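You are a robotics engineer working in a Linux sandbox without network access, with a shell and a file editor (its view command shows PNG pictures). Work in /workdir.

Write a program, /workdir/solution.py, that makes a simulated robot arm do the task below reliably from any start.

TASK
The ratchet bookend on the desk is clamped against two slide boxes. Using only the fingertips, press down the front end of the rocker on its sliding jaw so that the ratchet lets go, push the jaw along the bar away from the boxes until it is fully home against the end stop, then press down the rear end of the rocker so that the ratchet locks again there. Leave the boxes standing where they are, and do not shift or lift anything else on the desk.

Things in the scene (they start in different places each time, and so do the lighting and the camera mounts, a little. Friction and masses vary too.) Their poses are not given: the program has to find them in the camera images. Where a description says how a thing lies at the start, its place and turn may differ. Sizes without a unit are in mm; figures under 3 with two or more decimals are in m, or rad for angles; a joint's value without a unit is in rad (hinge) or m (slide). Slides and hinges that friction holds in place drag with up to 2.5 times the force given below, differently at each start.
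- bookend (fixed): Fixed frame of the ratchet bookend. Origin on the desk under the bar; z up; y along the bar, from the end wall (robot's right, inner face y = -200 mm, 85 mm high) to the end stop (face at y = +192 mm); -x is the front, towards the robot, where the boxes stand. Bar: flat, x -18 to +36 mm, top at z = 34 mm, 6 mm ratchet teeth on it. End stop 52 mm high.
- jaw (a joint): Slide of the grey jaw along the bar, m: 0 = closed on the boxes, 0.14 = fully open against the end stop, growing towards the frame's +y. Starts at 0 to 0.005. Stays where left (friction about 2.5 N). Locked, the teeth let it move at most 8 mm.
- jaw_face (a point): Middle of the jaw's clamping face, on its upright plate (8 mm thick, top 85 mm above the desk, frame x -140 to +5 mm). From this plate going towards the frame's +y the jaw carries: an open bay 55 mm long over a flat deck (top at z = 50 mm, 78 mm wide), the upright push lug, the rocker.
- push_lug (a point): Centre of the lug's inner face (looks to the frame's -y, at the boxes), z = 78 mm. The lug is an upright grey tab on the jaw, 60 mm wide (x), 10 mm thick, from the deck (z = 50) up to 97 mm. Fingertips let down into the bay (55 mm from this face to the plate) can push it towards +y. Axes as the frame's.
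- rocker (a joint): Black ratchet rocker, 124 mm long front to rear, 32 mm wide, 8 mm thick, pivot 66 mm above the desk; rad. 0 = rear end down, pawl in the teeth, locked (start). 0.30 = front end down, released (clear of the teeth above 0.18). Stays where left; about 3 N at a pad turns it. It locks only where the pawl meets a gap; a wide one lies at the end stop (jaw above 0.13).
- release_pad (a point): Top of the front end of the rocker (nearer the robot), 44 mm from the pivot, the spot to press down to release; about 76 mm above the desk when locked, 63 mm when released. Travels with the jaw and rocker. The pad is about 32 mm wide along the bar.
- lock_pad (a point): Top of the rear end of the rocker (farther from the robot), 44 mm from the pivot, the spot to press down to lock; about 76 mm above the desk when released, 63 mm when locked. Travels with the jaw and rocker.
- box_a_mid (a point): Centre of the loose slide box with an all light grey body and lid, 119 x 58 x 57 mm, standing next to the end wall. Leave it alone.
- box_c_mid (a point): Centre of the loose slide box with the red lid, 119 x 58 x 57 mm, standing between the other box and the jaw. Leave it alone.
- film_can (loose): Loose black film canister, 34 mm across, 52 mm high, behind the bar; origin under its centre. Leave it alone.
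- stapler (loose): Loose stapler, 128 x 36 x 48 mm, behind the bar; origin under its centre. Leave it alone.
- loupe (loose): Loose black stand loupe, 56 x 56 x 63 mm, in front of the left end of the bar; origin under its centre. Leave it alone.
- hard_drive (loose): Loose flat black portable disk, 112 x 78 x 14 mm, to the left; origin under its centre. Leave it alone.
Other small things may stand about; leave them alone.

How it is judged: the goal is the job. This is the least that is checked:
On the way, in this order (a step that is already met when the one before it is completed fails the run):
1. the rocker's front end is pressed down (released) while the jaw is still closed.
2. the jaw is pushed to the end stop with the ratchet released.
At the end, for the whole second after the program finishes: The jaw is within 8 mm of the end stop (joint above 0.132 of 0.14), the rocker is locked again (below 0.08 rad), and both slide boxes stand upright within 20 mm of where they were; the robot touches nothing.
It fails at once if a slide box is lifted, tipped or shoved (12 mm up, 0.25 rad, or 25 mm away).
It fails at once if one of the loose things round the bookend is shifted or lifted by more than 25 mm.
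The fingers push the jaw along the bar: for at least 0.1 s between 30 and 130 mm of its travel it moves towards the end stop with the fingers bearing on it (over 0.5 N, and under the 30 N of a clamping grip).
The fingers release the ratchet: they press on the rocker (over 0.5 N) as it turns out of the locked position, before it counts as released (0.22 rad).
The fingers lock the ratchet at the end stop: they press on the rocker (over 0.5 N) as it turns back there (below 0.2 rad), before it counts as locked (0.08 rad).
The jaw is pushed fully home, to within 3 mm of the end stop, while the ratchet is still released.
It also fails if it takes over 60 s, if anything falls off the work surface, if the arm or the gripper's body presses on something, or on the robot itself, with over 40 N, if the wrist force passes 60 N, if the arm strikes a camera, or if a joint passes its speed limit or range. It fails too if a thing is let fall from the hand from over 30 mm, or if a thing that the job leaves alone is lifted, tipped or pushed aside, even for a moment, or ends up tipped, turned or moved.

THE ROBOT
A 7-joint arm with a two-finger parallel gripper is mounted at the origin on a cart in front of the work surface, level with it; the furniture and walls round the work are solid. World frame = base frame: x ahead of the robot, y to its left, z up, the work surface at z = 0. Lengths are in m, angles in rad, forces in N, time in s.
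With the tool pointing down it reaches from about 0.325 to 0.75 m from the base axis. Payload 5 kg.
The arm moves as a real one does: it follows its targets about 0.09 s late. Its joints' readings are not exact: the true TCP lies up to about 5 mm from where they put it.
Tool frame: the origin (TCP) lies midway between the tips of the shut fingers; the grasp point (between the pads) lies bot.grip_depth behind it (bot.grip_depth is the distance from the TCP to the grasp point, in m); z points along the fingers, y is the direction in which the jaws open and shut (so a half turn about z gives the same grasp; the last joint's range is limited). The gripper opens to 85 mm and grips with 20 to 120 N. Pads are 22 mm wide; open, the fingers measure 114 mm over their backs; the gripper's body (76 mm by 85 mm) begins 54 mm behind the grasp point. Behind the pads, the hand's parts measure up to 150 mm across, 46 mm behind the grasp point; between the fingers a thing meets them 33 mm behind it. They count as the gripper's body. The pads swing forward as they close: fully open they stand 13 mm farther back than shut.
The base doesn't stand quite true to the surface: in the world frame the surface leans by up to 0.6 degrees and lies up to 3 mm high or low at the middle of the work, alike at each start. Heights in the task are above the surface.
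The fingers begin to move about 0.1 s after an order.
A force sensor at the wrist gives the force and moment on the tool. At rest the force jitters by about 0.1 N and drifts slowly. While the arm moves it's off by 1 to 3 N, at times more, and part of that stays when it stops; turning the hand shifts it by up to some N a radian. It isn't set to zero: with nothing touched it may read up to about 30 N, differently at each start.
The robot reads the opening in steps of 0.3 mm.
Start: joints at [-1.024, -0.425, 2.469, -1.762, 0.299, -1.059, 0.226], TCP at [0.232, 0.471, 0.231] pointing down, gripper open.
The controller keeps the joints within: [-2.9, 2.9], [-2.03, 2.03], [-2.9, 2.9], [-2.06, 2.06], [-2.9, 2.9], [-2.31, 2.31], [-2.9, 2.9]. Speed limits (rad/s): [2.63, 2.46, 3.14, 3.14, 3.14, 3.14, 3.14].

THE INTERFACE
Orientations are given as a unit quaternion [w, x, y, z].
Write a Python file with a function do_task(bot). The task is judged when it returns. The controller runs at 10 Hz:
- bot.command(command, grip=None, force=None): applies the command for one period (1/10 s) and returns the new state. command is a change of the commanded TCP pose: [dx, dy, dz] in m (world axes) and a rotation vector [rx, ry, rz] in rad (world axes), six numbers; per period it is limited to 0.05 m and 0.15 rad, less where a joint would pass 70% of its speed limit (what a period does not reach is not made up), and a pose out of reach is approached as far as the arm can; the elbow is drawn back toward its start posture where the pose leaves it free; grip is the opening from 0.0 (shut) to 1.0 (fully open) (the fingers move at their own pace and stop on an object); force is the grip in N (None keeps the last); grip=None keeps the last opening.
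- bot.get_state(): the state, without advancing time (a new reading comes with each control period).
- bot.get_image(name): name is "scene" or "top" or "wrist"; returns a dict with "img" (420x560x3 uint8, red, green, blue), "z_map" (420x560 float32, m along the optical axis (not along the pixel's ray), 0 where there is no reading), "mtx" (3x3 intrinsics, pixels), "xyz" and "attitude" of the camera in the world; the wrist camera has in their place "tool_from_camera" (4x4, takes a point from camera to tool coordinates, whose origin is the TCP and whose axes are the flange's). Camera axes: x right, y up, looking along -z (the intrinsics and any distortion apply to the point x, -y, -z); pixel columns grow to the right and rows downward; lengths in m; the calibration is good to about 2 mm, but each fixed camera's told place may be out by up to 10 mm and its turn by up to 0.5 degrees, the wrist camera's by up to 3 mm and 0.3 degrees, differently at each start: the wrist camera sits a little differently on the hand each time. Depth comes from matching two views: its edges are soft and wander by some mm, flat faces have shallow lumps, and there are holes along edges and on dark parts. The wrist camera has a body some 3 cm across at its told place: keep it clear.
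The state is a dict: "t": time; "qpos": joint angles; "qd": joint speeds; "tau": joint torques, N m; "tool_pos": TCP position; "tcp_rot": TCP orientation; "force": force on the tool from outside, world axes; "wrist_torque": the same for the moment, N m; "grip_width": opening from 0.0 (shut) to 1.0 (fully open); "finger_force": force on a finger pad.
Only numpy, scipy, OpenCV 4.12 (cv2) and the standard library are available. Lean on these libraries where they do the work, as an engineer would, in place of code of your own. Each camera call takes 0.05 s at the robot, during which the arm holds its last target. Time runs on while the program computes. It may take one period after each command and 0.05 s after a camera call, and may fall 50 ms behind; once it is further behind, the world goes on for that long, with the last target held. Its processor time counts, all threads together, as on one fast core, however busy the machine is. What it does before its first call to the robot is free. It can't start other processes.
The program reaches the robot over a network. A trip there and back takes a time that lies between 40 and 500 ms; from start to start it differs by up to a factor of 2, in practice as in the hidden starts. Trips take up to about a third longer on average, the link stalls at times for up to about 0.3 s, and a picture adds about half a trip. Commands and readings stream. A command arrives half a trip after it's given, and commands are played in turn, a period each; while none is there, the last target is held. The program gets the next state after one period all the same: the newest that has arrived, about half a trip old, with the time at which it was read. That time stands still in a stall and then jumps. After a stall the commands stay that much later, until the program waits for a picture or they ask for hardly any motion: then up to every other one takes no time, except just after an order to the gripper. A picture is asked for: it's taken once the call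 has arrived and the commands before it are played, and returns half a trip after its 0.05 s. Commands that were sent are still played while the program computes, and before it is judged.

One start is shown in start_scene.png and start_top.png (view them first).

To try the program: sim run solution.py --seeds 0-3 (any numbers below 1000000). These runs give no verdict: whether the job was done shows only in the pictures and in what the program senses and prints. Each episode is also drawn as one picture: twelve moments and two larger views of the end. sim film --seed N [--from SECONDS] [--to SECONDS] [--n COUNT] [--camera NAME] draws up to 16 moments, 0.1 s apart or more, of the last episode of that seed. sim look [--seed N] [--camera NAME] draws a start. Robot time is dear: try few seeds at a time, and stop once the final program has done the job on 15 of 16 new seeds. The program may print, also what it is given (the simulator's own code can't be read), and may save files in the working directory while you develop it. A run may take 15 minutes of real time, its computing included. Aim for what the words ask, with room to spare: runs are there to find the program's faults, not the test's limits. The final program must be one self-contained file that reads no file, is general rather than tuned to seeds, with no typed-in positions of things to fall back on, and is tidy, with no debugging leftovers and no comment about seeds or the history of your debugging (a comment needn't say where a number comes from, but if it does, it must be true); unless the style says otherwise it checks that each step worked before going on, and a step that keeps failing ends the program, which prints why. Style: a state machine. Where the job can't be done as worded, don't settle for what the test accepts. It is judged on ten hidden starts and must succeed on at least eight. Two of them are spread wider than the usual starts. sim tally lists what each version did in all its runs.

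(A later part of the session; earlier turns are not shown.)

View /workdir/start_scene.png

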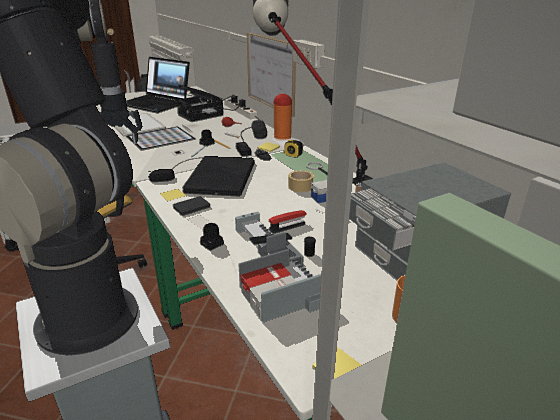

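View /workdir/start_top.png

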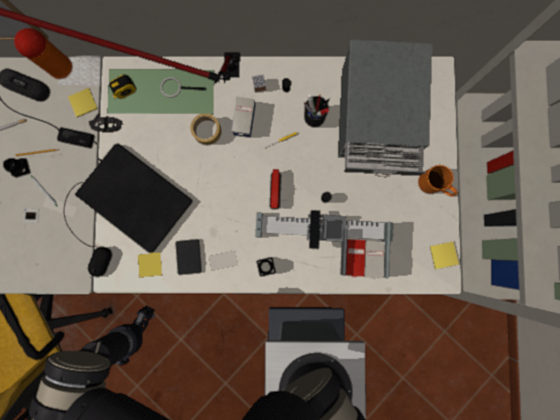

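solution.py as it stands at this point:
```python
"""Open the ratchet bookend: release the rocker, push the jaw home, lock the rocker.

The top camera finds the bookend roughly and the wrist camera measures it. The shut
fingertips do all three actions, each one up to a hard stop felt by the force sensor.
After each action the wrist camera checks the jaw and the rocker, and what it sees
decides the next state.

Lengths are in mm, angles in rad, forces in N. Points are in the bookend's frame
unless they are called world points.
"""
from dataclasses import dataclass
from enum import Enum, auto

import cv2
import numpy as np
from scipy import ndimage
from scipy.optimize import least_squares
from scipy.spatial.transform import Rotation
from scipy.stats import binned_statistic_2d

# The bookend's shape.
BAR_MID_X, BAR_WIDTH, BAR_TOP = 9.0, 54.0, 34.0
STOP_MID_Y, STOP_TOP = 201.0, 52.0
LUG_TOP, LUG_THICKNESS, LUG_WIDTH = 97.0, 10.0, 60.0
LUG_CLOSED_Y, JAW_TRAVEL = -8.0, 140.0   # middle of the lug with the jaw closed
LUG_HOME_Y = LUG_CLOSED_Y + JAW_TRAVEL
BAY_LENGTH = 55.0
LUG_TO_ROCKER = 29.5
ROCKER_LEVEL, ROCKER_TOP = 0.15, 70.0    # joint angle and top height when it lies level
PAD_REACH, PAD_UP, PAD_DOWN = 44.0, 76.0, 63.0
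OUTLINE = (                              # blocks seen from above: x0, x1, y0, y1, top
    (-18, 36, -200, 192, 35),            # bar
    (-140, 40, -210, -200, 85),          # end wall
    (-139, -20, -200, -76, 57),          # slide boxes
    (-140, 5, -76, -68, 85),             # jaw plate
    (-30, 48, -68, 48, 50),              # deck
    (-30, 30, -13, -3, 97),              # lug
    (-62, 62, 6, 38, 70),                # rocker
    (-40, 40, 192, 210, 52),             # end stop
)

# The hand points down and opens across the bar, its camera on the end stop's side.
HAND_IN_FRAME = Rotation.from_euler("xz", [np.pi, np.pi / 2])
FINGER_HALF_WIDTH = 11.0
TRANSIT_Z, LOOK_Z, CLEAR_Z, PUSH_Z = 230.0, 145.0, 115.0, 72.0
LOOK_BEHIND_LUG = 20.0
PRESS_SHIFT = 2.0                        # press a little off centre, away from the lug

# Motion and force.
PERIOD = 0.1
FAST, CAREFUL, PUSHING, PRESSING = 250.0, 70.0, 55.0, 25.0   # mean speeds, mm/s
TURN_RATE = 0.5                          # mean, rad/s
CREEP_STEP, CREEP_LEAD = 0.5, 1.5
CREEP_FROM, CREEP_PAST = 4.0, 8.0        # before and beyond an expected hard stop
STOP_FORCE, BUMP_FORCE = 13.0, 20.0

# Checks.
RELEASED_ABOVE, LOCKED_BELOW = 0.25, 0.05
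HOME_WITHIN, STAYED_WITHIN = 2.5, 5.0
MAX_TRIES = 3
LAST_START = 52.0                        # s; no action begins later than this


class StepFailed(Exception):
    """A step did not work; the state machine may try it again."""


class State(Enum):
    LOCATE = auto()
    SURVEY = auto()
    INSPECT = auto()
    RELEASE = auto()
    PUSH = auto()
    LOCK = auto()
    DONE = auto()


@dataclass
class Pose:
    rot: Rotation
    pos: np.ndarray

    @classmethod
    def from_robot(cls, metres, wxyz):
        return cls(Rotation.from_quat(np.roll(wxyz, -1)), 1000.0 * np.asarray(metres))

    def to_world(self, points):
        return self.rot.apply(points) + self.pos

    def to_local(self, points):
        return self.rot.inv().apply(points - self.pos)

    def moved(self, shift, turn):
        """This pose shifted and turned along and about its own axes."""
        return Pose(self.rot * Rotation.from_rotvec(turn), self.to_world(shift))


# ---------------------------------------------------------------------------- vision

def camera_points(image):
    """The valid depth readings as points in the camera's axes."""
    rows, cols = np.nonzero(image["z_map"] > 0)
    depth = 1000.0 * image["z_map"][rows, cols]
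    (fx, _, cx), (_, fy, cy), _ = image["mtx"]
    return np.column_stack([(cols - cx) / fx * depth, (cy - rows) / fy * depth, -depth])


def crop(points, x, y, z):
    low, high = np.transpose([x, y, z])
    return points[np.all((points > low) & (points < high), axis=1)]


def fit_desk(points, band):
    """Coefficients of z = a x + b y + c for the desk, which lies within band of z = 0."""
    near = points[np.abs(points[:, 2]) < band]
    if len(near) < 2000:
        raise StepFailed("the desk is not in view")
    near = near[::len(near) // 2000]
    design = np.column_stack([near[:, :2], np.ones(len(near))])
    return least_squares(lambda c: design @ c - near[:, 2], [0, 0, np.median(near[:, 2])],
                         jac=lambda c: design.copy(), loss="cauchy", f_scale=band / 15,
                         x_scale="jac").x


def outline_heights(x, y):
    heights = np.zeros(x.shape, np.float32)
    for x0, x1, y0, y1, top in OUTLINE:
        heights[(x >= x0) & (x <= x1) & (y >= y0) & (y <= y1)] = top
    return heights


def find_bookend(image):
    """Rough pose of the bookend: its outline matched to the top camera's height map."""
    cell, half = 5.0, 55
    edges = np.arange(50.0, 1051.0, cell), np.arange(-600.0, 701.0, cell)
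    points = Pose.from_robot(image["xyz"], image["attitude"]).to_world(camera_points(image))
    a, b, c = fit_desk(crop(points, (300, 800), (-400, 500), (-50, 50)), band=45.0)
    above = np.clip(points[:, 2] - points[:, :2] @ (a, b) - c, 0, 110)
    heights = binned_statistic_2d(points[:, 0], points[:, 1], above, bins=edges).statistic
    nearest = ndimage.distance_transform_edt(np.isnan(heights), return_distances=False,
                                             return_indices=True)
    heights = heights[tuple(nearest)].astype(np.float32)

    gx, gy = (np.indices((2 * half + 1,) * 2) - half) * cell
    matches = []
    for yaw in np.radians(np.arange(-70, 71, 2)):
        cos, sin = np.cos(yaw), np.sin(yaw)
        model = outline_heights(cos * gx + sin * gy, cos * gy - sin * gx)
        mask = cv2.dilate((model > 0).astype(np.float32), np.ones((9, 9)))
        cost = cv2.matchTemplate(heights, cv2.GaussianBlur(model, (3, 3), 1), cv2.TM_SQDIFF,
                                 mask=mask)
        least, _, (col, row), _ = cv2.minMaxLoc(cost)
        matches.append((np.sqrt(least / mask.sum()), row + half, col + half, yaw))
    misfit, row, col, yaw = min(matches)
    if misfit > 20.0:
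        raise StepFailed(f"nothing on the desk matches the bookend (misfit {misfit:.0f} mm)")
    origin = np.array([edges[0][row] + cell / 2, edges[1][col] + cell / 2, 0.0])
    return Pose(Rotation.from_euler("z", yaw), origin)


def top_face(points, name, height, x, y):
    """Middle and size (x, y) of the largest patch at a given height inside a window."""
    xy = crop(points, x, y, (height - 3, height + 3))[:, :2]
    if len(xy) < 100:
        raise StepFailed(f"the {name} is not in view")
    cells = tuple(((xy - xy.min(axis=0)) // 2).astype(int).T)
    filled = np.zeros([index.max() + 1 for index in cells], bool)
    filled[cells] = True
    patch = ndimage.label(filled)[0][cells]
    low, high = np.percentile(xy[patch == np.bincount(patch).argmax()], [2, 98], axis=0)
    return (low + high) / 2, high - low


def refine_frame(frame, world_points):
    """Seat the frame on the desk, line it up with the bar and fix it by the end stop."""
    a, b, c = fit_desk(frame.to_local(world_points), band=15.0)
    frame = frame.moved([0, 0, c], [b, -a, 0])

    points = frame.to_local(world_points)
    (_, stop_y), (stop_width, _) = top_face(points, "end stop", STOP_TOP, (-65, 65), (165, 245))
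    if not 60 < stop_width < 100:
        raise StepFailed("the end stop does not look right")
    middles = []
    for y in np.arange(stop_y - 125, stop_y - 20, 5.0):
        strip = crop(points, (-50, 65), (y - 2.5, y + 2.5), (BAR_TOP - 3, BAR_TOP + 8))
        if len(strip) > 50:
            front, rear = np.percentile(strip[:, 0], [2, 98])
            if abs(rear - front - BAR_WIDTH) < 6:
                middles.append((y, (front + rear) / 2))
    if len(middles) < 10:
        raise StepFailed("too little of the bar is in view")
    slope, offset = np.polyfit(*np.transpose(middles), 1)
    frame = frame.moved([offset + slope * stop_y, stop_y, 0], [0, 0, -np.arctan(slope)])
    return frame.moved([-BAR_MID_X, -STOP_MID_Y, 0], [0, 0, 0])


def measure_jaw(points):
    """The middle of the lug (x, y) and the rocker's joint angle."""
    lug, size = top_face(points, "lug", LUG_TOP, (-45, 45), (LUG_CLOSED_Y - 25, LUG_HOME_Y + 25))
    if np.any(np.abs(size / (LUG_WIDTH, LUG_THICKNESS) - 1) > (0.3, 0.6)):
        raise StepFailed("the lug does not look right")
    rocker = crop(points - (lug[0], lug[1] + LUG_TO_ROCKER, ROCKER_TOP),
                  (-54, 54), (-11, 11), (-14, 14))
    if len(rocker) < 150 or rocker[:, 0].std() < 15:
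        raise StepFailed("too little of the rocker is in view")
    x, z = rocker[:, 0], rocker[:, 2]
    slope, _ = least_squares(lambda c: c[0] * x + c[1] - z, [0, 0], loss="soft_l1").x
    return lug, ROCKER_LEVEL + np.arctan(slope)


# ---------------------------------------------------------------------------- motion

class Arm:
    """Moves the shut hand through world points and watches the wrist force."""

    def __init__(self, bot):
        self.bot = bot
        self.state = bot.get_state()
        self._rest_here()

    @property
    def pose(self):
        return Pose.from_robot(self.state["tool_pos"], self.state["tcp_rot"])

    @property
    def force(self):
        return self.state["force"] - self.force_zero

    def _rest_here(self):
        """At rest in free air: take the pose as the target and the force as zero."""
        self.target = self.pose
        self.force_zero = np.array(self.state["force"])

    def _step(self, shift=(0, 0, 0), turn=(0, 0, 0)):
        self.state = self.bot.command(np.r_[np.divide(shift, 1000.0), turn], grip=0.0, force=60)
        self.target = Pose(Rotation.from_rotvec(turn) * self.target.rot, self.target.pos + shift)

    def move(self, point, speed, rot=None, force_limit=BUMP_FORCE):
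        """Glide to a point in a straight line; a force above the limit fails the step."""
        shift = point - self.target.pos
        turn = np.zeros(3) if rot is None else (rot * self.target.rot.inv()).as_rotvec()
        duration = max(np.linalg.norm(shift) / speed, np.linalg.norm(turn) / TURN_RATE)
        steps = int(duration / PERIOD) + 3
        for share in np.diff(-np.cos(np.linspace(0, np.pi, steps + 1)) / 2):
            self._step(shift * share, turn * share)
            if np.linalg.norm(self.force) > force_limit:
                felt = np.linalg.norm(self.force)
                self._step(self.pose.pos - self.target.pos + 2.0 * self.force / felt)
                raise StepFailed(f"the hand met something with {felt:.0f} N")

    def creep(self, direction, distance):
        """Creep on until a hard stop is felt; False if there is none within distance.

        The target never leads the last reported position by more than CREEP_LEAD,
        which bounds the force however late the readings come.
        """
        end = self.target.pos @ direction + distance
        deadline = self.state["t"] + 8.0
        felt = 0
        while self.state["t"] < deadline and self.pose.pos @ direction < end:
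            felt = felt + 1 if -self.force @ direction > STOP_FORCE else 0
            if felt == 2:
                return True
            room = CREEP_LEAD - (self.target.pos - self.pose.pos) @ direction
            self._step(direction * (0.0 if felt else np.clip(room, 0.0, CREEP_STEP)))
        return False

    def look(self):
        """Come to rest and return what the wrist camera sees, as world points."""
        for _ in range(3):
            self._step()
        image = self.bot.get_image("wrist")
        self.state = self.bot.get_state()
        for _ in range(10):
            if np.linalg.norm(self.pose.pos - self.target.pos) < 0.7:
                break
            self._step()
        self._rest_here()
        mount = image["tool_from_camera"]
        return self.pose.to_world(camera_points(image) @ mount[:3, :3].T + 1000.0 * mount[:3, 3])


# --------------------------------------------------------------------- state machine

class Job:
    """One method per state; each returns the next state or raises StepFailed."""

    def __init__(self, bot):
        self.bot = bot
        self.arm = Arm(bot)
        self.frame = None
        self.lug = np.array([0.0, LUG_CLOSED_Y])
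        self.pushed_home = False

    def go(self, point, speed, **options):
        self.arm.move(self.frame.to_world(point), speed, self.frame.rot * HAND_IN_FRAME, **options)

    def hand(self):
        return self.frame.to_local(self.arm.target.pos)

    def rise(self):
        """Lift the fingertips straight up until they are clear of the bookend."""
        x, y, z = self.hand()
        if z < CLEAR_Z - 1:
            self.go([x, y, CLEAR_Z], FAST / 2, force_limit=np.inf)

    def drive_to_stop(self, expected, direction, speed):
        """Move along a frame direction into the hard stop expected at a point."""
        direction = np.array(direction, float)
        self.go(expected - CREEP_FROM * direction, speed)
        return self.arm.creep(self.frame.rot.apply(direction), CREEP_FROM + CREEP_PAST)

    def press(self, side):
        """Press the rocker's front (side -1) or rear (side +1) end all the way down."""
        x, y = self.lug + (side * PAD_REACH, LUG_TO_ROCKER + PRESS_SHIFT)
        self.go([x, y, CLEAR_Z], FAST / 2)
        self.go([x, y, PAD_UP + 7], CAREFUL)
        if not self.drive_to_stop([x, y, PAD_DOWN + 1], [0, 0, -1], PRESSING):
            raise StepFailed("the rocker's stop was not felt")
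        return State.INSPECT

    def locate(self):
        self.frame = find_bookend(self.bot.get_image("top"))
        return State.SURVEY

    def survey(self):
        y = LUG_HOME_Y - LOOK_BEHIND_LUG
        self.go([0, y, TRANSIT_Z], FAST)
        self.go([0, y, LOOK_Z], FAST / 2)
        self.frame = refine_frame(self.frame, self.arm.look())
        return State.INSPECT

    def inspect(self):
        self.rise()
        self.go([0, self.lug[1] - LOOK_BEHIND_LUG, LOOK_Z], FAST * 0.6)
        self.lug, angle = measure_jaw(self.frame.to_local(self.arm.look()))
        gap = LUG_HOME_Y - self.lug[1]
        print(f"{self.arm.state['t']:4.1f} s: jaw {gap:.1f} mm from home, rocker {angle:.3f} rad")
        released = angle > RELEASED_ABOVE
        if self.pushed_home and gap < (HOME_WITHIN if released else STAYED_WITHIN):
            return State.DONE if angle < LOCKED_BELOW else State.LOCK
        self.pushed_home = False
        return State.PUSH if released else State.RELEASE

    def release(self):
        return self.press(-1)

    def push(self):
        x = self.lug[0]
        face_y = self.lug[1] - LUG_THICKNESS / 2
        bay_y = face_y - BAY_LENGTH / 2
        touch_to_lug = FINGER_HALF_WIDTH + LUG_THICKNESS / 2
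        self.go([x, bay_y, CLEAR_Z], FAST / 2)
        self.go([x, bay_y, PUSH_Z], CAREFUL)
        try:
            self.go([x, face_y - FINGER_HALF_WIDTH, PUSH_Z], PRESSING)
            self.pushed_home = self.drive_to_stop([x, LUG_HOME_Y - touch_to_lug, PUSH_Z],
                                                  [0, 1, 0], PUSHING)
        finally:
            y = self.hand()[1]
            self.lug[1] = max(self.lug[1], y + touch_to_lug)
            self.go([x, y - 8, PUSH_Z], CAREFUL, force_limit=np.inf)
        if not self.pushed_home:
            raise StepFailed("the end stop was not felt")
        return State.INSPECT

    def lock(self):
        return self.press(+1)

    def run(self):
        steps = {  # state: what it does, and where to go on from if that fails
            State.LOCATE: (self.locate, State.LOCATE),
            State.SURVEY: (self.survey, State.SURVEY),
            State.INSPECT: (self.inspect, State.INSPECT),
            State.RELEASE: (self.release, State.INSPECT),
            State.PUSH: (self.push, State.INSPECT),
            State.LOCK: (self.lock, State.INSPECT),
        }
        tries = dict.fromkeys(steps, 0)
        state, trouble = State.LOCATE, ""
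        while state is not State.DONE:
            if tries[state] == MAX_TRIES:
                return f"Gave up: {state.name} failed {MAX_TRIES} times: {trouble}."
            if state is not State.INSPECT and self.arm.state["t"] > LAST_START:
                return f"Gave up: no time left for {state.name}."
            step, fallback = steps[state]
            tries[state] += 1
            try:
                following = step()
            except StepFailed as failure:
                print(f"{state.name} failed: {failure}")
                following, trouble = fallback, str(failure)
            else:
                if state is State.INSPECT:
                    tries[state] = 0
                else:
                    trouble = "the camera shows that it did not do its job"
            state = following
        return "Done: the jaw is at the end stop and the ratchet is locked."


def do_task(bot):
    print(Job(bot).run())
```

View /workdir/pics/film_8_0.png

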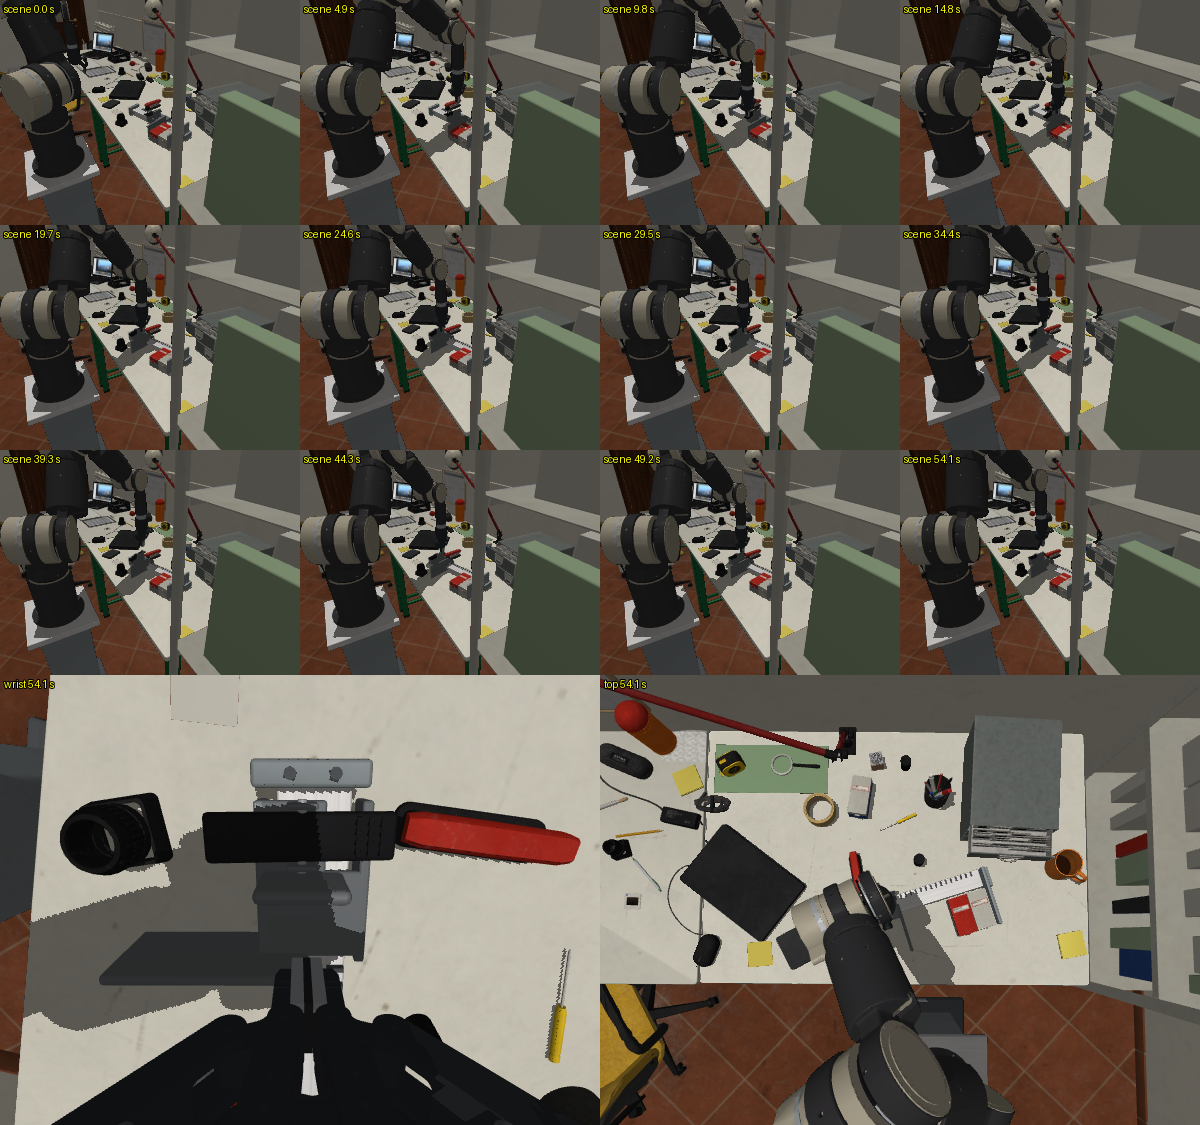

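```bash
cd /workdir; python3 - <<'E'
s=open('solution.py').read()
def rep(a,b):
    global s
    assert s.count(a)==1,a
    s=s.replace(a,b)
rep("LUG_CLOSED_Y, JAW_TRAVEL = -8.0,","LUG_CLOSED_Y, JAW_TRAVEL = -9.5,")
rep("CREEP_STEP, CREEP_LEAD = 0.5, 1.5","CREEP_STEP, CREEP_LEAD = 0.35, 1.6")
rep("CREEP_FROM, CREEP_PAST = 4.0, 8.0 ","CREEP_FROM, CREEP_PAST = 5.0, 7.0 ")
rep("HOME_WITHIN, STAYED_WITHIN = 2.5, 5.0","HOME_WITHIN, STAYED_WITHIN = 3.0, 5.0")
rep("PAD_DOWN + 1]","PAD_DOWN]")
rep('''        self.state = bot.get_state()
        self._rest_here()
''','''        self.state = bot.get_state()
        self.target = self.pose
        self.force_zero = np.array(self.state["force"])
''')
rep('''    def _rest_here(self):
        """At rest in free air: take the pose as the target and the force as zero."""
        self.target = self.pose
        self.force_zero = np.array(self.state["force"])

''','')
rep('''        felt = 0
        while self.state["t"] < deadline and self.pose.pos @ direction < end:
            felt = felt + 1 if -self.force @ direction > STOP_FORCE else 0
            if felt == 2:
                return True
            room = CREEP_LEAD - (self.target.pos - self.pose.pos) @ direction
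            self._step(direction * (0.0 if felt else np.clip(room, 0.0, CREEP_STEP)))
        return False
''','''        while self.state["t"] < deadline and self.pose.pos @ direction < end:
            if -self.force @ direction > STOP_FORCE:
                return True
            room = CREEP_LEAD - (self.target.pos - self.pose.pos) @ direction
            self._step(direction * np.clip(room, 0.0, CREEP_STEP))
        return False

    def settle(self):
        """Wait in free air until the arm is at rest, then zero the force."""
        arrived = 0
        for _ in range(20):
            self._step()
            arrived = arrived + 1 if np.linalg.norm(self.pose.pos - self.target.pos) < 0.6 else 0
            if arrived == 2:
                break
        else:
            self.target = self.pose   # the controller dropped part of a move
        self.force_zero = np.array(self.state["force"])
''')
rep('''        for _ in range(3):
            self._step()
        image = self.bot.get_image("wrist")
        self.state = self.bot.get_state()
        for _ in range(10):
            if np.linalg.norm(self.pose.pos - self.target.pos) < 0.7:
                break
            self._step()
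        self._rest_here()
''','''        self.settle()
        image = self.bot.get_image("wrist")
        self.state = self.bot.get_state()
''')
rep('''        face_y = self.lug[1] - LUG_THICKNESS / 2
        bay_y = face_y - BAY_LENGTH / 2
        touch_to_lug = FINGER_HALF_WIDTH + LUG_THICKNESS / 2
''','''        bay_y = self.lug[1] - (LUG_THICKNESS + BAY_LENGTH) / 2
        touch_to_lug = FINGER_HALF_WIDTH + LUG_THICKNESS / 2
        touch_y, home_y = self.lug[1] - touch_to_lug, LUG_HOME_Y - touch_to_lug
''')
rep('''            self.go([x, face_y - FINGER_HALF_WIDTH, PUSH_Z], PRESSING)
            self.pushed_home = self.drive_to_stop([x, LUG_HOME_Y - touch_to_lug, PUSH_Z],
                                                  [0, 1, 0], PUSHING)
''','''            self.go([x, min(touch_y, home_y - CREEP_FROM), PUSH_Z], PRESSING)
            self.pushed_home = self.drive_to_stop([x, home_y, PUSH_Z], [0, 1, 0], PUSHING)
''')
open('solution.py','w').write(s)
E
cat >> rec_tail.py <<'E'
_c=Job.drive_to_stop
def _d(self,e,d,v):
    r=_c(self,e,d,v); print('   stop',r,'past expected by %.1f'%((self.frame.to_local(self.arm.pose.pos)-e)@d),'F',self.frame.rot.inv().apply(self.arm.force).round(1)); return r
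Job.drive_to_stop=_d
E
cat solution.py rec_tail.py > dev.py; sim run dev.py --seeds 0,2,3,4
```

```text
seed 0: ran (53.23 s, 0.26 s of it while the program computed)
  peaks (forces smoothed over 0.04 s; joint_speed as a share of its limit): {'wrist_N': 21.95, 'joint_speed': 0.41}
  printed:
     6.2 s: jaw 135.6 mm from home, rocker -0.000 rad
       stop True past expected by 2.7 F [-5.6  3.2 15.5]
    14.7 s: jaw 135.7 mm from home, rocker 0.305 rad
       stop False past expected by -1.1 F [-4.3 -5.9  1.7]
    PUSH failed: the end stop was not felt
    30.4 s: jaw 0.4 mm from home, rocker 0.304 rad
       stop True past expected by 0.0 F [  5.  -13.1 -10.1]
    39.3 s: jaw -0.7 mm from home, rocker 0.304 rad
       stop False past expected by -0.2 F [ 4.8 -0.9  5.3]
    LOCK failed: the rocker's stop was not felt
    51.9 s: jaw -0.7 mm from home, rocker 0.045 rad
    Done: the jaw is at the end stop and the ratchet is locked.
    d/r_560_50.pkl [-0.5  0.2 17.3] [  0.6 131.2]
seed 2: ran (42.66 s, 0.25 s of it while the program computed)
  peaks (forces smoothed over 0.04 s; joint_speed as a share of its limit): {'wrist_N': 21.66, 'joint_speed': 0.39}
  printed:
     5.5 s: jaw 139.2 mm from home, rocker -0.000 rad
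       stop True past expected by -0.6 F [-6.9  1.9 14.8]
    12.0 s: jaw 139.5 mm from home, rocker 0.303 rad
       stop False past expected by -0.5 F [-4.  -6.   2.5]
    PUSH failed: the end stop was not felt
    27.6 s: jaw 1.0 mm from home, rocker 0.302 rad
       stop True past expected by 0.2 F [  1.8 -14.9  -2.9]
    34.8 s: jaw 0.4 mm from home, rocker 0.302 rad
       stop True past expected by -0.2 F [ 2.7 -2.2 13.3]
    41.3 s: jaw 0.3 mm from home, rocker -0.004 rad
    Done: the jaw is at the end stop and the ratchet is locked.
    d/r_548_-11.pkl [-0.4 -0.3  8.8] [1.000e-01 1.302e+02]
seed 3: ran (30.14 s, 0.24 s of it while the program computed)
  peaks (forces smoothed over 0.04 s; joint_speed as a share of its limit): {'wrist_N': 21.02, 'joint_speed': 0.37}
  printed:
     5.8 s: jaw 139.1 mm from home, rocker -0.001 rad
       stop True past expected by 1.2 F [-5.1  0.1 15.6]
    12.8 s: jaw 139.5 mm from home, rocker 0.301 rad
       stop True past expected by -1.7 F [  3.5 -13.3  -2.5]
    21.9 s: jaw 0.2 mm from home, rocker 0.302 rad
       stop True past expected by 0.5 F [ 0.2 -2.1 16.7]
    28.8 s: jaw 0.1 mm from home, rocker -0.003 rad
    Done: the jaw is at the end stop and the ratchet is locked.
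    d/r_576_43.pkl [-0.5 -0.   5.7] [ -0.7 130.4]
seed 4: ran (30.13 s, 0.24 s of it while the program computed)
  peaks (forces smoothed over 0.04 s; joint_speed as a share of its limit): {'wrist_N': 21.39, 'joint_speed': 0.35}
  printed:
     6.4 s: jaw 136.9 mm from home, rocker -0.000 rad
       stop True past expected by 0.3 F [-4.8  3.1 15.1]
    12.9 s: jaw 138.1 mm from home, rocker 0.305 rad
       stop True past expected by -1.9 F [  2.6 -13.1  -3. ]
    22.1 s: jaw -0.7 mm from home, rocker 0.306 rad
       stop True past expected by -0.7 F [ 5.6  0.4 13.2]
    28.8 s: jaw -0.9 mm from home, rocker -0.004 rad
    Done: the jaw is at the end stop and the ratchet is locked.
    d/r_520_20.pkl [-0.5 -0.2 -9.5] [ -0.3 131.4]
seed 0 drawn, picture: /workdir/pics/film_12_0.png
seed 2 drawn, picture: /workdir/pics/film_12_2.png
seed 3 drawn, picture: /workdir/pics/film_12_3.png
seed 4 drawn, picture: /workdir/pics/film_12_4.png
4 run
```

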